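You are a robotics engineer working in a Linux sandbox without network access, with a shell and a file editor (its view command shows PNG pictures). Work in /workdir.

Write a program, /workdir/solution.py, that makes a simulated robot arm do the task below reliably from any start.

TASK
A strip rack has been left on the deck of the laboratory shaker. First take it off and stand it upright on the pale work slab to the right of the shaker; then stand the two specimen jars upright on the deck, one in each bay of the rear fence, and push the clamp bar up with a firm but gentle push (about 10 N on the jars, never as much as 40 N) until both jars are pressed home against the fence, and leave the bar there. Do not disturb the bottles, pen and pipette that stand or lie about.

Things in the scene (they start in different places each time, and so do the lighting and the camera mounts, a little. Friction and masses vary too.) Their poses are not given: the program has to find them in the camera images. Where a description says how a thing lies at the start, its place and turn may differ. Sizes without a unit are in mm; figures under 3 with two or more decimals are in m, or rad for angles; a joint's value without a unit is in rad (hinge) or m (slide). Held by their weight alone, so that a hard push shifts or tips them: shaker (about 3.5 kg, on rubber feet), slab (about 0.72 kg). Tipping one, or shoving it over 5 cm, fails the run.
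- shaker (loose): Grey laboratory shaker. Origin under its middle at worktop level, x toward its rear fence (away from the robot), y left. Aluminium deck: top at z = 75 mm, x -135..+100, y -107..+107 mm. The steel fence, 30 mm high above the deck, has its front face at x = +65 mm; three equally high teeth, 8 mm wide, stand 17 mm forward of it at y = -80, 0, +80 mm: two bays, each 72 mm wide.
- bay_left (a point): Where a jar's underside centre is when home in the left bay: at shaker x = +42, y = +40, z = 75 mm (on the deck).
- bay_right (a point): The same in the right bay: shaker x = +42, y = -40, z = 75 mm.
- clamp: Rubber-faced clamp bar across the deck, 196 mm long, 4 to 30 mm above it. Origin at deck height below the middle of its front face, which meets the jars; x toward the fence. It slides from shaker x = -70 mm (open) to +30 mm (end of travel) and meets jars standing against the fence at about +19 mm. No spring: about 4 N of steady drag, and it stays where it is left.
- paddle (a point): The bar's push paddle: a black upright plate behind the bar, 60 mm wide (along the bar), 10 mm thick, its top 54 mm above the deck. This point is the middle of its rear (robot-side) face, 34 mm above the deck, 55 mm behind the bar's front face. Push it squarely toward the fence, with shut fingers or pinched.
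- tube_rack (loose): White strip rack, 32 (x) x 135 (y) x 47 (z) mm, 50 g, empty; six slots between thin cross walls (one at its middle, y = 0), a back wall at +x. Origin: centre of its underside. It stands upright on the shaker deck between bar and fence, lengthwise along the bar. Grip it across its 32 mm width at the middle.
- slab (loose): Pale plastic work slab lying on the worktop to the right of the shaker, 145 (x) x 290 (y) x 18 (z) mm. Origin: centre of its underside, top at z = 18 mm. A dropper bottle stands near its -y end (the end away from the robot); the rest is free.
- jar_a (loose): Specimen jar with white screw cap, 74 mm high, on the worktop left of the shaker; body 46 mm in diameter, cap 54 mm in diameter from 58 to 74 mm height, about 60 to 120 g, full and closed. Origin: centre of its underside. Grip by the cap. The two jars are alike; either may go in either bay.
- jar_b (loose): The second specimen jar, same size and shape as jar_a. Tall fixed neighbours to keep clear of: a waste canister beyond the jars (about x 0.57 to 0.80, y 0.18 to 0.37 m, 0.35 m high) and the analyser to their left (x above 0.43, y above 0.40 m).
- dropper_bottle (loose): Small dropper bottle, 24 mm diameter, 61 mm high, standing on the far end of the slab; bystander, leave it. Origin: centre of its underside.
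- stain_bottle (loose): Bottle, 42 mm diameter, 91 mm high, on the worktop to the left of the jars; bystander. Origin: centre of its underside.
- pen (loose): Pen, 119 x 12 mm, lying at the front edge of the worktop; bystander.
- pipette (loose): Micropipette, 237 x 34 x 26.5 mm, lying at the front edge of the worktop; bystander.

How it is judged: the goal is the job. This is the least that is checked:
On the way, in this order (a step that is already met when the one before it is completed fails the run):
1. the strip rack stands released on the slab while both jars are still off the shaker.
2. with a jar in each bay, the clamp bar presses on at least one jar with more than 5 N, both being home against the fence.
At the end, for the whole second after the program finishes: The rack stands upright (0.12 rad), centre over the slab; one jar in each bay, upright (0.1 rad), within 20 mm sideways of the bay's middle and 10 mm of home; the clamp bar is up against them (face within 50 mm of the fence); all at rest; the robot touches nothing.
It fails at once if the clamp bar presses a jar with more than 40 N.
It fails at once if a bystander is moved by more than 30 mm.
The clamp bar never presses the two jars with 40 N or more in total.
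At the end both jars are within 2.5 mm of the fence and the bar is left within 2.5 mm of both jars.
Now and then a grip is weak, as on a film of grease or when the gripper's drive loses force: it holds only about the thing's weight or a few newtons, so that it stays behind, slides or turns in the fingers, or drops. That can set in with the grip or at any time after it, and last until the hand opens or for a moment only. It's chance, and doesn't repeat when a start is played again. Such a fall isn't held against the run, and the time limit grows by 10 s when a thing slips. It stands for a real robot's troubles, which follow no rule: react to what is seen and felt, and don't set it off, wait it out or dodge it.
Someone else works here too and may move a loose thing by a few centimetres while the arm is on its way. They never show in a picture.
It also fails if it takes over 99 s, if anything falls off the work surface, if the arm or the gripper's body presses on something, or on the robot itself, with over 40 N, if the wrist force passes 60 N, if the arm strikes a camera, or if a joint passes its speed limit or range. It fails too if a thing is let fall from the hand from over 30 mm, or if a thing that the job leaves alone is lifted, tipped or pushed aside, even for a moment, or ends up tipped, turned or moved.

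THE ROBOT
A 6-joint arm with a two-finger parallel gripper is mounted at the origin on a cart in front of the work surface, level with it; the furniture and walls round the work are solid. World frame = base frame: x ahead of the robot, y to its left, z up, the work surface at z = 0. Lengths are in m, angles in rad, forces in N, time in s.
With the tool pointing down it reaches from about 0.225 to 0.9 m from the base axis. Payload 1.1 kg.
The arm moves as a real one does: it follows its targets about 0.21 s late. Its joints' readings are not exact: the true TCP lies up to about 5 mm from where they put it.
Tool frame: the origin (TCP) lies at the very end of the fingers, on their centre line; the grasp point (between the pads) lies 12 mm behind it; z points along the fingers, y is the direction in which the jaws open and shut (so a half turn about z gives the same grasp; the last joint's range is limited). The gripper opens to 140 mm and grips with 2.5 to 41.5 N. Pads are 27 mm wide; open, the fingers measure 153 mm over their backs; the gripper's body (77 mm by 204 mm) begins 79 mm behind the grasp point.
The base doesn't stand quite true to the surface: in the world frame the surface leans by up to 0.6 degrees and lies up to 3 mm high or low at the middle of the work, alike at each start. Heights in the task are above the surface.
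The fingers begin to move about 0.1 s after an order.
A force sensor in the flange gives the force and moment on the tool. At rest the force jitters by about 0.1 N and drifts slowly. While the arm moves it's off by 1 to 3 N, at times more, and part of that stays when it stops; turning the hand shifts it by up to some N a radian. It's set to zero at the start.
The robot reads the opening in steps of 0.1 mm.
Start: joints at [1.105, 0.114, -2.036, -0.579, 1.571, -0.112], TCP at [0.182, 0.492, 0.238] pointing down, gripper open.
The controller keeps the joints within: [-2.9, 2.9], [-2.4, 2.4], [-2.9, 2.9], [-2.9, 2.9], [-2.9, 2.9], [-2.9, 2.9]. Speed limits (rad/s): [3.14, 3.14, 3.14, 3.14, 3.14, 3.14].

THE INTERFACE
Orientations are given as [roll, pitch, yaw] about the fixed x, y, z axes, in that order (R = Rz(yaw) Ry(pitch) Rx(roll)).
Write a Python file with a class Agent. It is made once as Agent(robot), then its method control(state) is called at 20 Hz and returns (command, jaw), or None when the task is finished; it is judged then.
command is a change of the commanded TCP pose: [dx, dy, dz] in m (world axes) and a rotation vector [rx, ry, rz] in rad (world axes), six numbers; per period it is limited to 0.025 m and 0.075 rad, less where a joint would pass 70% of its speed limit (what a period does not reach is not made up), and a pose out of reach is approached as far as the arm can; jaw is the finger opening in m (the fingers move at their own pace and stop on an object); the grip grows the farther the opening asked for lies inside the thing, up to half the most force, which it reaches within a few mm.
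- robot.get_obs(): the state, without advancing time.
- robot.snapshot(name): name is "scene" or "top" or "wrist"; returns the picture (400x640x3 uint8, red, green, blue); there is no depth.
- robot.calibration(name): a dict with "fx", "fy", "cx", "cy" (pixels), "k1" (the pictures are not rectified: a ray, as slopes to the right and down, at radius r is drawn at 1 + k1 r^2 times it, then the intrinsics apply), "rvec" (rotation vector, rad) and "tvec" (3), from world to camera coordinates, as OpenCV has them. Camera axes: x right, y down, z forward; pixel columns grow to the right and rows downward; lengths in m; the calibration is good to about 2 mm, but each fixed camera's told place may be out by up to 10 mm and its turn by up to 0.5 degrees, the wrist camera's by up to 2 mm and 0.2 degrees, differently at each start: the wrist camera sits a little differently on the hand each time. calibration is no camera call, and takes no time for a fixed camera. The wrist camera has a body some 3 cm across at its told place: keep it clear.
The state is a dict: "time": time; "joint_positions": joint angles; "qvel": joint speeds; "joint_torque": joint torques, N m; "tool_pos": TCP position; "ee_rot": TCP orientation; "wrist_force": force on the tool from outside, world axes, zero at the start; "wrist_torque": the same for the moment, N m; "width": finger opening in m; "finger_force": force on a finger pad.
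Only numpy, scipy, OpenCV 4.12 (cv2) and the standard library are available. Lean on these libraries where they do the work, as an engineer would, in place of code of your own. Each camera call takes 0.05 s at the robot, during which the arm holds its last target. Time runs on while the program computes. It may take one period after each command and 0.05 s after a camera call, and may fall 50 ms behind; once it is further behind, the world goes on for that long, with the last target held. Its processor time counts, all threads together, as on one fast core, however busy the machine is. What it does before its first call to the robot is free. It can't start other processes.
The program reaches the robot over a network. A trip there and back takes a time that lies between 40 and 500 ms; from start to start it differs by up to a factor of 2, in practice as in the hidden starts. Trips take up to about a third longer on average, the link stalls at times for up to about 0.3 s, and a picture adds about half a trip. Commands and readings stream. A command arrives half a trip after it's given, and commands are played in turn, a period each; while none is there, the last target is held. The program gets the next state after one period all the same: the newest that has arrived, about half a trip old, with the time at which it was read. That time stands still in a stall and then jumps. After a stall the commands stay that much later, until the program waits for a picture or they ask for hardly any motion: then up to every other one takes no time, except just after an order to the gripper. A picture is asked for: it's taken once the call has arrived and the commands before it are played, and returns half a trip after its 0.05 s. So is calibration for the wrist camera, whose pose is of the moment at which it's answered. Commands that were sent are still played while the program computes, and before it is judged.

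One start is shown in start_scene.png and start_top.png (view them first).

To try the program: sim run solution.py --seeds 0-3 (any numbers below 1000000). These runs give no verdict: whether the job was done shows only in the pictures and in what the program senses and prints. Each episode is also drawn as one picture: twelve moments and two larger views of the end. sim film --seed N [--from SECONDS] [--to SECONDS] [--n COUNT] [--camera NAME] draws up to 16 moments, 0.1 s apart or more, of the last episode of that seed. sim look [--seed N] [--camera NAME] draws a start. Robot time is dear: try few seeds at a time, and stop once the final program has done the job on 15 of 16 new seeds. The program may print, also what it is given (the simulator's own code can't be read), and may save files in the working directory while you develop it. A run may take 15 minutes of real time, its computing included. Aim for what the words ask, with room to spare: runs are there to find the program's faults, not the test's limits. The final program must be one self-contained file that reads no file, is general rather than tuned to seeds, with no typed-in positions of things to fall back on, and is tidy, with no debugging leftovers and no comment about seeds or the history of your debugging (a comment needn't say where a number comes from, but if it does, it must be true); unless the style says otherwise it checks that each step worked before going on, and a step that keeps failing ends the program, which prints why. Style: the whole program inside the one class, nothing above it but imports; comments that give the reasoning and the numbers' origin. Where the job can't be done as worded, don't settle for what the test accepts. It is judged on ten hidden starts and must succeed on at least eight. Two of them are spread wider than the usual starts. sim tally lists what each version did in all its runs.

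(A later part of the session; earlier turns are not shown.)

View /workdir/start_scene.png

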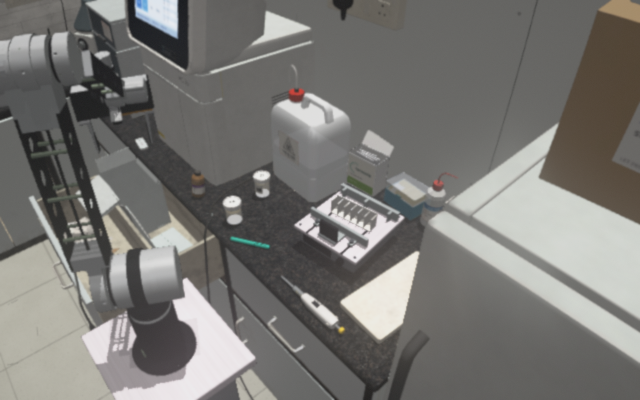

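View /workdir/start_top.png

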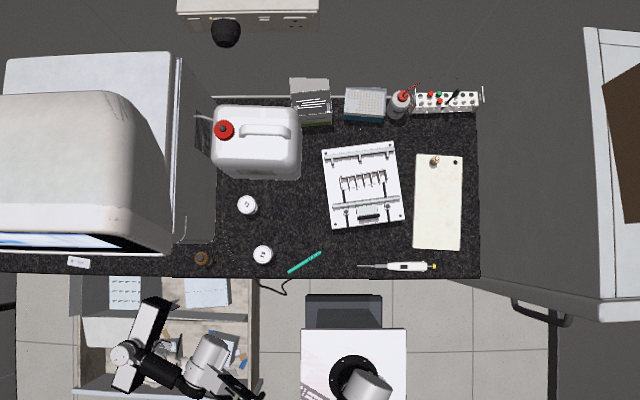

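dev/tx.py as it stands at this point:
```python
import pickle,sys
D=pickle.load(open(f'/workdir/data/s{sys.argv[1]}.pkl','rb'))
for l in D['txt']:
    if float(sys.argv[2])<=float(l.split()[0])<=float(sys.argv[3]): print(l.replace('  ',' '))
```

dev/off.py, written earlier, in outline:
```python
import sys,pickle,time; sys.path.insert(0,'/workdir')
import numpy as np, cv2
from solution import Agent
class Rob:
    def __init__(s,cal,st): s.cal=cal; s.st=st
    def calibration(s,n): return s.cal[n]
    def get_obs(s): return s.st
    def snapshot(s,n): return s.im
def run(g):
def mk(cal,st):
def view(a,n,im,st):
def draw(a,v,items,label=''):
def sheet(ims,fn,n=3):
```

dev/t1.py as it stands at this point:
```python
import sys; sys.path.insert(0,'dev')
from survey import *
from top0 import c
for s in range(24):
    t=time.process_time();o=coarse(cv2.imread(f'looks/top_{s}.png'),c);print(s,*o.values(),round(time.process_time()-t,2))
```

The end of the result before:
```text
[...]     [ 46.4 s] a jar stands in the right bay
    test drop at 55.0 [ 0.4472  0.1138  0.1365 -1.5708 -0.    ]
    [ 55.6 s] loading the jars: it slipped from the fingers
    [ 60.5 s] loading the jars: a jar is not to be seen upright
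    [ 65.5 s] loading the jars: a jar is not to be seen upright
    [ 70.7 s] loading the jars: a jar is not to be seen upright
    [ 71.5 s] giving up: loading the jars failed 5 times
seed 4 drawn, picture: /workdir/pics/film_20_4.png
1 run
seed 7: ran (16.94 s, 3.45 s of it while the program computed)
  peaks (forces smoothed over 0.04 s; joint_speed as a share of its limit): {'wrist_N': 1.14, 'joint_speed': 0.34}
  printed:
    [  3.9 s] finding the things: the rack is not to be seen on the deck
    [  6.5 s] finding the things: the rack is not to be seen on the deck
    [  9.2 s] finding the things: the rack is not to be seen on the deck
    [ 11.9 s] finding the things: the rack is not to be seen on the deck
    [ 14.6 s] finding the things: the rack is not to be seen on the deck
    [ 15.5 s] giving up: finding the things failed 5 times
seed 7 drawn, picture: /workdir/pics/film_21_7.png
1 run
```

```bash
cd /workdir; for s in 3 4 7; do cp data/s$s.pkl data/s${s}a.pkl; done; python3 dev/tx.py 7 0 5; python3 dev/tx.py 3 9 23; python3 dev/tx.py 4 53 61; python3 - <<'E'
import pickle,cv2,numpy as np
g=lambda s,i:pickle.load(open(f'data/s{s}.pkl','rb'))['pics'][i][1][...,::-1]
z=lambda a:cv2.resize(a[90:290,180:500],None,fx=2,fy=2,interpolation=cv2.INTER_CUBIC)
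f=cv2.imread('pics/film_19_3.png')[675:,600:]
cv2.imwrite('/tmp/a.png',np.vstack([np.hstack([g(7,1),g(3,-1)]),np.hstack([z(g(4,-1)),g(4,-3)])]))
E
```

View /tmp/a.png

```text
0.2 pic0 deck fit 1.00 at [559.5  7.8  0. ] rpy [0.  0.  0.176] d [-20.5  7.8  0. ] cpu 0.16
0.2 pic0 slab fit 1.00 at [ 525.2 -265.4  0. ] rpy [0.  0.  0.037] d [-34.8 -25.4  0. ] cpu 0.08
0.2 pic0 jar fit 1.00 at [434.6 183.8  0. ] rpy [0. 0. 0.] d [-85.4 -16.2  0. ] cpu 0.03
0.2 pic0 jar fit 1.00 at [402.3 302.6  0. ] rpy [0. 0. 0.] d [-117.7 102.6  0. ] cpu 0.03
0.2  move [0.302 0.31 0.239 1.482 0.  ] [0.422 0.127 0.24 1.746 0.  ] [0.473 0.049 0.24 1.746 0.  ] [ 0.524 -0.029 0.24  1.746 0.  ]
3.9 pic1 deck fit 0.94 at [554.3  5.1 -3.3] rpy [0.  0.  0.178] d [-5.3 -2.7 -3.3] cpu 0.01
3.9 pic1 deck fit 0.93 at [554.2  5.  -3.1] rpy [0.  0.  0.177] d [-5.4 -2.7 -3.1] cpu 0.09
3.9 pic1 paddle fit 0.64 at [485.7 -7.3 71.7] rpy [0.  0.  0.178] d [-48.9 -8.8  0. ] cpu 0.00
3.9 pic1 rack fit 0.41 at [543.7  9.4 71.7] rpy [0.  0.  0.299] d [-5.6 5.2 0. ] cpu 0.23
3.9 ** finding the things: the rack is not to be seen on the deck
5.0 pic2 deck fit 0.55 at [560.3  8.6  0. ] rpy [0.  0.  0.196] d [-19.7  8.6  0. ] cpu 0.12
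5.0 pic2 slab fit 1.00 at [ 525.2 -265.3  0. ] rpy [0.  0.  0.038] d [-34.8 -25.3  0. ] cpu 0.07
5.0 pic2 jar fit 1.00 at [434.6 183.8  0. ] rpy [0. 0. 0.] d [-85.4 -16.2  0. ] cpu 0.02
5.0 pic2 jar fit 1.00 at [402.3 302.6  0. ] rpy [0. 0. 0.] d [-117.7 102.6  0. ] cpu 0.03
5.0  move [ 0.525 -0.029 0.29  1.746 0.  ] [ 0.525 -0.029 0.29  1.746 0.  ] [ 0.525 -0.029 0.265 1.757 0.  ] [ 0.526 -0.029 0.24  1.767 0.  ]
9.9 pic4 rack fit 0.72 at [573.4 -67.8 105.1] rpy [ 0.   0.  -0.103] d [ 0. -0.  0.5] cpu 0.00
9.9  move [ 0.573 -0.068 0.13  1.468 0.  ] [ 0.554 -0.23  0.13  1.468 0.  ] [ 0.582 -0.266 0.101 1.536 0.  ] [ 0.61 -0.302 0.072 1.603 0.  ]
10.8 ** moving the rack: it slipped from the fingers
11.7  move [ 0.569 -0.231 0.191 1.51  0.  ] [ 0.566 -0.212 0.22  1.51  0.  ] [ 0.564 -0.195 0.22  1.571 0.  ] [ 0.564 -0.195 0.22  1.571 0.  ]
13.0 pic5 rack fit 0.84 at [ 570.8 -109.8  72.7] rpy [ 0.  0.  -0.13] d [ 7. 65.4 0. ] cpu 0.17
13.0 pic5 rack fit 0.35 at [580.4 -96.1 15.7] rpy [ 0.   0.  -0.128] d [16.5 79.1 0. ] cpu 0.17
13.0 pic5 rack fit 0.46 at [ 576.6 -140.9  -2.3] rpy [ 0.   0.  -0.133] d [12.7 34.4 0. ] cpu 0.18
13.0  move [ 0.564 -0.195 0.22  1.571 -0.  ] [ 0.557 -0.18  0.22  1.546 -0.  ] [ 0.564 -0.145 0.189 1.493 -0.  ] [ 0.571 -0.11  0.158 1.44  0.  ]
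14.9 pic6 rack fit 0.63 at [ 571.6 -109.6  72.7] rpy [ 0.   0.  -0.129] d [0.8 0.2 0. ] cpu 0.01
14.9 pic6 rack fit 0.51 at [574.5 -86.9 72.7] rpy [ 0.  0.  -0.13] d [ 3.7 23.  0. ] cpu 0.07
14.9  move [ 0.572 -0.11  0.148 1.441 0.  ] [ 0.572 -0.11  0.115 1.441 0.  ]
16.3  move [ 0.572 -0.11  0.098 1.441 0.  ]
17.9 pic7 rack fit 0.75 at [ 572.1 -110.1  72.7] rpy [ 0.   0.  -0.129] d [ 0.5 -0.5 0. ] cpu 0.00
17.9  move [ 0.572 -0.11  0.13  1.441 0.  ]
19.2 pic8 rack fit 0.73 at [ 571.9 -110.2 104.4] rpy [ 0.   0.001 -0.129] d [-0.  0. -0.1] cpu 0.00
19.2  move [ 0.556 -0.158 0.13  1.523 -0.  ] [ 0.541 -0.206 0.13  1.604 -0.  ] [ 0.575 -0.253 0.101 1.604 -0.  ] [ 0.61 -0.301 0.072 1.604 -0.  ]
20.3 ** moving the rack: it slipped from the fingers
21.1  move [ 0.597 -0.289 0.172 1.604 -0.  ] [ 0.586 -0.279 0.22  1.604 -0.  ] [ 0.583 -0.277 0.22  1.594 -0.  ] [ 0.577 -0.271 0.22  1.571 0.  ]
22.4 pic9 rack fit 0.11 at [ 634.8 -171.6  72.7] rpy [ 0.   0.  -0.589] d [57.8 79.6 0. ] cpu 0.18
22.4 pic9 rack fit 0.32 at [ 521.3 -198.3  15.7] rpy [0.  0.  0.768] d [-55.8 52.8  0. ] cpu 0.17
22.4 pic9 rack fit 0.18 at [ 540.3 -193.9  -2.3] rpy [0.  0.  0.493] d [-36.7 57.2  0. ] cpu 0.16
22.4 ** moving the rack: the rack is not to be seen upright
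54.0 pic24 CAP1 fit 0.55 at [462.9 307.1 27.3] d [0. 0. 0.]
54.0 pic24 CAP12 fit 0.55 at [462.9 307.1 27.3] d [0. 0. 0.]
54.0  move [ 0.45  0.152 0.08 -1.571 -0.  ] [ 0.445 0.085 0.18 -1.571 -0.  ] [ 0.58 -0.011 0.18 -1.047 -0.  ] [ 0.58 -0.011 0.155 -1.047 -0.  ]
55.6 ** loading the jars: it slipped from the fingers
56.3  move [ 0.533 0.004 0.233 -1.368 -0.  ] [ 0.518 -0.003 0.236 -1.567 -0.  ] [ 0.506 -0.009 0.236 -1.736 0.  ] [ 0.506 -0.009 0.236 -1.736 0.  ]
58.2 pic25 deck fit 0.98 at [579.1 -51.3 -4.6] rpy [ 0.   0.  -0.165] d [ 0.6 0.3 -0.7] cpu 0.01
58.2 pic25 deck fit 0.98 at [579. -51.4 -4.9] rpy [ 0.   0.  -0.165] d [ 0.5 0.3 -1.1] cpu 0.10
58.2 pic25 paddle fit 0.94 at [519.5 -41.4 70.4] rpy [ 0.   0.  -0.165] d [-39.9  6.7  0. ] cpu 0.00
58.6 pic26 jar fit 0.54 at [373.6 310.1  0. ] rpy [0. 0. 0.] d [-146.4 110.1  0. ] cpu 0.03
58.6 pic26 CAP50 fit 0.75 at [603.6 -96.  70.4] d [ 24.5 -44.6  0. ]
58.6 pic26 CAP50 fit 0.30 at [547.3 16.3 70.4] d [-31.8 67.7  0. ]
58.6  move [ 0.455 -0.065 0.238 -1.736 -0.  ] [ 0.404 -0.122 0.24 -1.736 -0.  ] [ 0.382 -0.146 0.24 -1.736 -0.  ] [ 0.36 -0.17  0.24 -1.736 0.  ]
60.5 pic27 jar fit 0.54 at [373.6 310.1  0. ] rpy [0. 0. 0.] d [-146.4 110.1  0. ] cpu 0.03
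60.5 pic27 CAP50 fit 0.75 at [603.6 -96.  70.4] d [ 24.5 -44.6  0. ]
60.5 pic27 CAP50 fit 0.30 at [547.3 16.3 70.4] d [-31.8 67.7  0. ]
60.5 ** loading the jars: a jar is not to be seen upright
```

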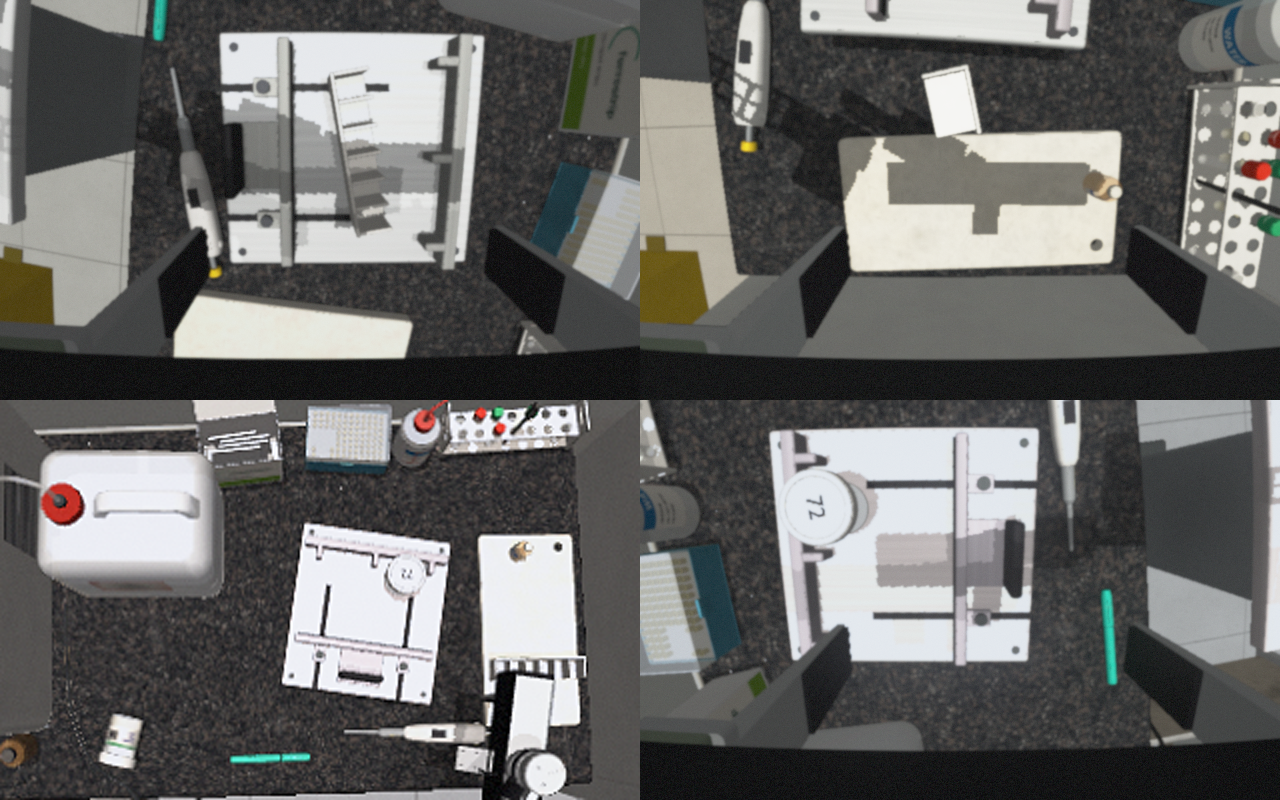

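```bash
cd /workdir; cat > dev/t7.py <<'E'
from off import *
import glob
def amber(a,im,v):
    hsv=cv2.cvtColor(cv2.remap(cv2.GaussianBlur(im,(0,0),1),*a.cameras['top'].maps,cv2.INTER_LINEAR),cv2.COLOR_RGB2HSV)
    x,y=np.meshgrid(np.arange(.3,.6,.003),np.arange(.25,.6,.003)); px=cv2.perspectiveTransform(np.dstack([x,y,0*x+.07]).astype('f4'),v.projection)
    m=cv2.remap(cv2.inRange(hsv,(5,110,25),(25,255,255)),px,None,cv2.INTER_LINEAR)/255
    s=cv2.blur(m,(14,14)); j=s.argmax(); r=(round(s.flat[j],2),round(x.flat[j],3),round(y.flat[j],3)); s[np.hypot(x-x.flat[j],y-y.flat[j])<.05]=0; return *map(float,r),round(float(s.max()),2)
for s in (1,2,3,4,5,7,8,11,13,20):
    D,a=load(s); p=D['pics'][0]; v=view(a,*p[:3]); print(s,amber(a,p[1],v),end=' ')
    v1=view(a,*D['pics'][1][:3]); sh=D['pics'][1][3][0][4]
    print([round(float(a._locate(v1,'rack',sh@a._frame(-.005,0,.075,yaw=t),.0015,x=(.048,.003),y=(.064,.002),yaw=(.5,.05))[1]),2) for t in (0,np.pi)])
print([amber(a,cv2.imread(f'looks/top_{s}.png')[...,::-1].copy(),v)[::3] for s in range(24)])
E
OPENBLAS_NUM_THREADS=1 python3 dev/t7.py; sed -n 85,420p solution.py
```

```text
1 (0.67, 0.345, 0.451, 0.03) [0.88, 0.39]
2 (0.53, 0.387, 0.454, 0.03) [0.81, 0.3]
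3 (0.5, 0.345, 0.403, 0.0) [0.67, 0.34]
4 (0.51, 0.378, 0.46, 0.01) [0.96, 0.36]
5 (0.61, 0.348, 0.472, 0.05) [0.84, 0.48]
7 (0.43, 0.384, 0.457, 0.01) [0.4, 0.73]
8 (0.54, 0.354, 0.409, 0.01) [0.92, 0.34]
11 (0.44, 0.357, 0.442, 0.01) [0.93, 0.65]
13 (0.14, 0.357, 0.409, 0.01) [0.92, 0.45]
20 (0.38, 0.36, 0.457, 0.0) [0.84, 0.26]
[(0.38, 0.01), (0.68, 0.03), (0.5, 0.04), (0.5, 0.0), (0.55, 0.01), (0.61, 0.03), (0.22, 0.0), (0.44, 0.01), (0.54, 0.0), (0.6, 0.02), (0.09, 0.0), (0.42, 0.01), (0.38, 0.0), (0.15, 0.02), (0.39, 0.0), (0.17, 0.0), (0.55, 0.0), (0.25, 0.0), (0.38, 0.0), (0.13, 0.01), (0.38, 0.0), (0.01, 0.0), (0.38, 0.0), (0.65, 0.04)]
            self._say("job done")
        except self.Failure as why:
            self._say(f"giving up: {why}")
        return None

    def _say(self, text):
        print(f"[{self.state['time']:5.1f} s] {text}")

    # ------------------------------------------------------------------ the job

    def _job(self):
        yield from self._attempt("finding the things", self._survey)
        yield from self._attempt("moving the rack", self._move_rack, self._refind_rack)
        yield from self._attempt("loading the jars", self._load_jars, self._refind_jars)
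        yield from self._attempt("clamping the jars", self._clamp, tries=2)

    def _attempt(self, what, step, recover=None, tries=TRIES):
        for tried in range(tries):
            try:
                if tried and recover:
                    yield from recover()
                return (yield from step())
            except self.Setback as why:
                self._say(f"{what}: {why}")
                yield from self._get_clear()
        raise self.Failure(f"{what} failed {tries} times")

    def _get_clear(self):
        """Backs off after a setback. A load that is still held stays in the hand."""
        yield from self._wait(0.3)
        if self.held and self._dropped():
            self.held = None
        if not self.held:
            if self.state["finger_force"] > 0.5:
                self.jaw = self.state["width"] + 0.016
                yield from self._await_jaws()
            for pose in self._trajectory([self.pose, self._backed(self.pose, 0.05)], self.SPEED):
                yield self._command(pose)

    def _survey(self):
        view = yield from self._look("top")
        span = dict(x=(0.2, 0.008), yaw=(0.6, 0.06))
        shaker, fit = self._locate(view, "deck", self._frame(0.58, 0.0), 0.006, y=(0.22, 0.008), **span)
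        self._require(fit > 0.5, "the shaker is not to be seen")
        slab, fit = self._locate(view, "slab", self._frame(0.56, -0.24), 0.006, y=(0.12, 0.008), **span)
        self._require(fit > 0.5, "the slab is not to be seen")
        self.shaker, self.slab = shaker, slab
        self.jars = self._jars_on_worktop(view)

        view = yield from self._view_deck()
        self.top_error = (self.shaker - shaker)[:3, 3]
        self.slab[:3, 3] += self.top_error
        self.rack, fit = self._locate(view, "rack", self.shaker @ self._frame(-0.005, 0, self.DECK_Z), 0.0015,
                                      x=(0.046, 0.002), y=(0.064, 0.002), yaw=(0.48, 0.04))
        self._require(fit > 0.5, "the rack is not to be seen on the deck")

    def _view_deck(self):
        """Looks from behind the rack's place: that shows the deck's outline and the rack's walls."""
        self.jaw = 0.14
        spot = self._point(self.shaker, -0.06, 0, 0.24)
        poses = [np.r_[spot, self._yaw(self.shaker) + turn, 0] for turn in (np.pi / 2, -np.pi / 2)]
        yield from self._travel(self._best([self._shifted(p, -0.03, 0.019) for p in poses]))
        view = yield from self._look()
        self._update_shaker(view, z=(0.004, 0.004))
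        self._update_bar(view)
        return view

    def _update_shaker(self, view, **more):
        """Measures the shaker again; it counts as moved only on clearly better evidence."""
        for jar in self.jars + ([view.tool @ self.held.grip] if self.held else []):
            view = self._without(view, jar)
        near, fit = self._locate(view, "deck", self.shaker, 0.003, x=(0.003, 0.003), y=(0.003, 0.003), yaw=(0, 0.01), **more)
        far, far_fit = self._locate(view, "deck", self.shaker, 0.003, **self.NUDGE, **more)
        if far_fit > max(fit + 0.1, 0.6) and abs(self.pose[4]) < 0.3:
            self.shaker = far
        elif abs(self.pose[4]) < 0.3:       # from a leaning hand the fence hides the deck's far edge
            self._require(fit > 0.4, "the shaker is not where it was")
            self.shaker = near

    def _update_bar(self, view):
        bar, fit = self._locate(view, "paddle", self.shaker @ self._frame(-0.02, 0, self.DECK_Z), 0.002,
                                x=(0.054, 0.001))
        self._require(fit > 0.4, "the paddle is not to be seen")
        self.bar = self._within(self.shaker, bar)[0]

    def _jars_on_worktop(self, view):
        """The caps that the top camera sees as white discs on the dark worktop."""
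        deck = np.array(list(itertools.product((-0.14, 0.105), (-0.112, 0.112), (self.DECK_Z,))))
        self._blank(view, self._apply(self.shaker, deck) - self.top_error)
        jars, rest, model = [], view, self.models["jar"]
        for _ in range(2):
            jar, _ = self._locate(rest, "jar", self._frame(0.52, 0.2), 0.005, x=(0.2, 0.004), y=(0.22, 0.004))
            agreed, _ = self._votes(view, model, jar[None], 0.005)
            if agreed[0] < 0.8 * len(model.points):
                break
            rest = self._without(rest, jar)
            jars.append(self._frame(*self.top_error) @ jar)
        return jars

    def _jars_on_deck(self, view, count):
        jars = []
        for _ in range(count):
            jar, fit = self._locate_cap(view, self.shaker @ self._frame(0, 0, self.DECK_Z), 0.05, 0.1)
            if fit > self.CAP_FIT:
                view = self._without(view, jar)
                jars.append(jar)
        return jars

    def _without(self, view, jar):
        view = SimpleNamespace(**{**vars(view), "grey": view.grey.copy()})
        self._blank(view, self._apply(jar, np.r_[self._ring(0.032, self.JAR_HEIGHT), self._ring(0.027, 0)]))
        return view

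    def _move_rack(self):
        if not self.held and not self._rack_is_on_slab():
            self.jaw = self.RACK_WIDTH + 0.024
            self.rack = yield from self._close_in(self.rack, self._rack_grasp, self._see_rack)
            yield from self._pick(self.rack, self._rack_grasp(self.rack), "rack", self.RACK_WIDTH)
        if self.held:
            yield from self._travel(self._raised(self._rack_place(), self.LIFT))
            view = yield from self._look()
            slab, fit = self._locate(view, "slab", self.slab, 0.003, **self.NUDGE)
            self._require(fit > 0.3, "the slab is not where it was")
            self.slab = slab
            self.rack = yield from self._put(self._rack_place(), self._sits_as_gripped(view))
            self.rack = self._see_rack((yield from self._look()), self.rack)
        self._require(self._rack_is_on_slab(), "the rack is not on the slab")
        self._say("the rack stands on the slab")

    def _rack_is_on_slab(self):
        x, y, z = self._within(self.slab, self.rack)
        return abs(x) < 0.11 and abs(y) < 0.04 and abs(z - self.SLAB_Z) < 0.008

    def _refind_rack(self):
        if self.held or self.rack is not None:
            return
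        place = self.lost_at
        self.jaw = 0.14
        poses = [np.r_[place[:2, 3], 0.22, yaw, 0] for yaw in np.radians(np.arange(-90, 91, 30))]
        yield from self._travel(self._best([self._shifted(p, -0.02) for p in poses]))
        view = yield from self._look()
        found = [self._locate(view, "rack", self._frame(*place[:2, 3], self.shaker[2, 3] + z, yaw=self._yaw(place)), 0.0015,
                              x=(0.06, 0.003), y=(0.081, 0.003), yaw=(0.72, 0.06)) for z in (self.DECK_Z, self.SLAB_Z, 0)]
        rack, fit = max(found, key=lambda match: match[1])
        self._require(fit > 0.6, "the rack is not to be seen upright")
        self.rack = rack

    def _see_rack(self, view, guess):
        """Confirms the rack's pose from close by.

        Here the hand shades it and hides one end, so a match one slot along can look as good
        as the true one. A clearly better match elsewhere only calls for a look from higher up.
        """
        rack, fit = self._locate(view, "rack", guess, 0.0015, x=(0.004, 0.002), y=(0.004, 0.002), yaw=(0.06, 0.03))
        if fit < 0.8:
            rival, rival_fit = self._locate(view, "rack", guess, 0.0015, x=(0.04, 0.002), y=(0.024, 0.002), yaw=(0.4, 0.04))
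            same = np.linalg.norm(self._within(rack, rival)) < 0.004 and abs(self._yaw(np.linalg.inv(rack) @ rival)) < 0.06
            if fit < 0.4 or (rival_fit > fit + 0.15 and not same):
                self._forget(guess)
                raise self.Setback("the rack is not seen where it should be")
        return rack

    def _rack_grasp(self, rack):
        poses = [np.r_[self._point(rack, 0, 0, z), self._yaw(rack) + turn * np.pi / 2, 0]
                 for z in (0.025, 0.035) for turn in (-3, -1, 1, 3)]
        return self._best(poses, cost=np.repeat([0, 2.5], 4), without=rack)

    def _rack_place(self):
        grip = np.linalg.inv(self.held.grip)
        poses, cost = [], []
        for x, y, turn in itertools.product((-0.06, -0.02, 0.02), (-0.005, 0, 0.015, 0.03), np.radians(np.arange(-180, 180, 15))):
            rim = 0.0725 - abs(y) - 0.0675 * abs(np.cos(turn)) - 0.016 * abs(np.sin(turn))
            if rim > -0.001:
                tool = self.slab @ self._frame(x, y, self.SLAB_Z, yaw=turn) @ grip
                poses.append(self._hand_pose(tool))
                cost.append(80 * max(0.015 - rim, 0) + 10 * abs(y))
        return self._best(poses, cost=np.array(cost))

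    def _load_jars(self):
        # The jars come from the left: with the right bay first, none passes over the other.
        for side, bay_y in (("right", -self.BAY_Y), ("left", self.BAY_Y)):
            if not any(self._in_bay(jar, bay_y) for jar in self.jars):
                yield from self._load_bay(bay_y)
                self._say(f"a jar stands in the {side} bay")

    def _on_deck(self, jar):
        return jar[2, 3] > self.DECK_Z / 2

    def _in_bay(self, jar, bay_y):
        x, y, _ = self._within(self.shaker, jar)
        return self._on_deck(jar) and abs(y - bay_y) < 0.012 and x > 0.02

    def _load_bay(self, bay_y):
        if not self.held:
            seen = [jar for jar in self.jars if self._on_deck(jar)] + self._jars_on_worktop((yield from self._look("top")))
            if len(seen) == 2:
                self.jars = seen
            waiting = [jar for jar in self.jars if not self._in_bay(jar, -bay_y)]
            self._require(waiting, "a jar is missing")
            self.jaw = self.CAP_WIDTH + 0.024
            jar = min(waiting, key=lambda j: abs(self._jar_grasp(j)[4]) + j[1, 3])
            jar = yield from self._close_in(jar, self._jar_grasp, self._see_jar)
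            yield from self._pick(jar, self._jar_grasp(jar), "jar", self.CAP_WIDTH)
        before_bay = self._jar_place(bay_y) - np.r_[0.04 * self.shaker[:3, 0], 0, 0]
        yield from self._travel(self._raised(before_bay, self.LIFT))
        view = yield from self._look()
        self._update_shaker(view)
        jar = yield from self._put(self._jar_place(bay_y), self._sits_as_gripped(view))
        self.jars.append(jar)
        jar[:] = self._see_jar((yield from self._look()), jar)
        self._require(self._in_bay(jar, bay_y), "the jar is not in its bay")

    def _refind_jars(self):
        if self.held or len(self.jars) == 2:
            return
        deck_view = yield from self._view_deck()
        for aside in (False, True):
            if aside:
                yield from self._travel(np.array([0.36, -0.17, 0.24, self.pose[3], 0]))
                yield from self._settle()
            jars = self._jars_on_worktop((yield from self._look("top")))
            self.jars = jars + self._jars_on_deck(deck_view, 2 - len(jars))
            if len(self.jars) == 2:
                return
        raise self.Setback("a jar is not to be seen upright")

    def _see_jar(self, view, jar):
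        """Measures a jar again, and its neighbour on the worktop too if that shows."""
        seen, fit = self._locate_cap(view, jar, 0.05, 0.05)
        if fit < self.CAP_FIT:
            self._forget(jar)
            raise self.Setback("a jar is not seen where it should be")
        for other in self.jars:
            if other is not jar and not self._on_deck(other):
                moved, fit = self._locate_cap(self._without(view, seen), other, 0.05, 0.05)
                if fit > self.CAP_FIT:
                    other[:] = moved
        return seen

    def _forget(self, thing):
        self.lost_at = thing
        self.jars = [jar for jar in self.jars if jar is not thing]
        if thing is self.rack:
            self.rack = None

    def _jar_grasp(self, jar):
        cap = self._point(jar, 0, 0, self.CAP_MIDDLE)
        poses = np.array([np.r_[cap, yaw, lean] for yaw in np.radians(np.arange(-120, 181, 6))
                          for lean in -np.radians([0, 15, 25, 35, 42, 48])])
        poses[:, :3] += 0.014 * self._hand_frames(poses)[:, :3, 2]
        return self._best(poses, cost=-5 * poses[:, 4] + 0.3 * abs(poses[:, 3]), without=jar)

    def _jar_place(self, bay_y):
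        poses = np.array([[0, 0, 0, yaw, self.pose[4]] for yaw in self.pose[3] + np.radians(np.arange(-240, 241, 10))])
        spot = self._point(self.shaker, self.HOME_X - 0.007, bay_y, self.DECK_Z)
        poses[:, :3] = spot - (self._hand_frames(poses) @ self.held.grip)[:, :3, 3]
        return self._best(poses, cost=0.5 * abs(poses[:, 3]), loaded=False)

    def _clamp(self):
        self.jaw = 0.0
        turns = sorted((0, np.pi / 2, -np.pi / 2), key=lambda t: abs(self._yaw(self.shaker) + t - self.pose[3]))
        room = self._clearance(np.array([self._pushing(0.06, turn) for turn in turns]), self._obstacles())
        turn = turns[np.argmax(np.minimum(room[:, :len(self.KEEP_OUT)].min(axis=1), self.MARGIN))]
        yield from self._travel(self._raised(self._pushing(self.bar - 0.012, turn), 0.06))
        view = yield from self._look()
        self._update_shaker(view)
        self._update_bar(view)
        ahead = self.shaker[:3, 0]
        start = self._pushing(self.bar - 0.012, turn)
        yield from self._move([self._raised(start, 0.05), start], speed=0.08, guard=8)
        yield from self._move([self._pushing(self.BAR_HOME - 0.010, turn)], speed=0.05)
        yield from self._move([self._pushing(self.BAR_HOME - 0.003, turn)], speed=0.008)
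        sliding = self._force(6)
        touched = yield from self._creep(ahead, 0.014, 0.0012, sliding, 3.0)
        self._require(touched, "the bar met nothing")
        for _ in range(6):
            yield from self._wait(0.6)
            push = (sliding - self._force(3)) @ ahead
            if push > self.PUSH - 1:
                break
            yield self._command(self.pose + np.r_[ahead * (self.PUSH - max(push, 4)) / 6000, 0, 0])
        yield from self._wait(0.3)
        back = self.pose - np.r_[0.012 * ahead, 0, 0]
        yield from self._move([back], speed=0.05, guard=np.inf)
        yield from self._move([self._raised(back, 0.08)], guard=np.inf)
        self._require(push > self.PUSH - 1, f"the push reached only {push:.1f} N")

        self.jaw = 0.14
        yield from self._travel(np.r_[self._point(self.shaker, -0.01, 0, 0.2), self.pose[3], 0])
        view = yield from self._look()
        self._update_shaker(view)
        self._update_bar(view)
        jars = self._jars_on_deck(view, 2)
        self._require(len(jars) == 2, "a jar is not seen in its bay")
        gaps = [self.HOME_X - self._within(self.shaker, jar)[0] for jar in jars]
        gaps = 1000 * np.array([*gaps, self.BAR_HOME - self.bar])
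        self._say(f"pressed with {push:.1f} N; the jars and the bar are seen {gaps.round(1)} mm short of home")
        self._require(gaps.max() < 2.5, "the jars are not home")

    def _pushing(self, bar, turn):
        finger = 0.0065 if turn else 0.0135
        tip = self._point(self.shaker, bar - self.PADDLE_BACK - finger, 0, self.DECK_Z + 0.030)
        return np.r_[tip, self._yaw(self.shaker) + turn, 0]

    def _require(self, condition, why):
        if not condition:
            raise self.Setback(why)

    # ------------------------------------------------------------------ picking and placing

    def _close_in(self, thing, grasp_for, see):
        for _ in range(self.TRIES):
            yield from self._travel(self._backed(grasp_for(thing), 0.06))
            seen = see((yield from self._look()), thing)
            shift = np.linalg.norm(self._within(thing, seen))
            thing[:] = seen
            if shift < 0.012 and np.abs(grasp_for(thing) - self.pose)[3:].max() < 0.25:
                return thing
        raise self.Setback("it does not stay in one place")

    def _pick(self, thing, grasp, model, width):
        top = thing[2, 3] + (self.JAR_HEIGHT if model == "jar" else self.RACK_HEIGHT)
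        overlap = (top - grasp[2] + 0.0135 * abs(np.sin(grasp[4]))) / np.cos(grasp[4])
        free = self.state["wrist_force"]
        yield from self._move([self._backed(grasp, 0.05), self._backed(grasp, overlap - 0.005)], speed=0.1)
        yield from self._settle()
        self._require((self._force(2) - free)[2] < 6, "a finger landed on something")
        yield from self._move([grasp], speed=0.08)
        yield from self._settle()
        self.jaw = width - 0.01
        yield from self._await_jaws()
        self._require(abs(self.state["width"] - width) < 0.004, "the fingers did not close on it")
        view = yield from self._look()
        self._require(self._grip_is_firm(), "the grip is weak")
        grip = np.linalg.inv(view.tool) @ thing
        grip[1, 3] = 0
```

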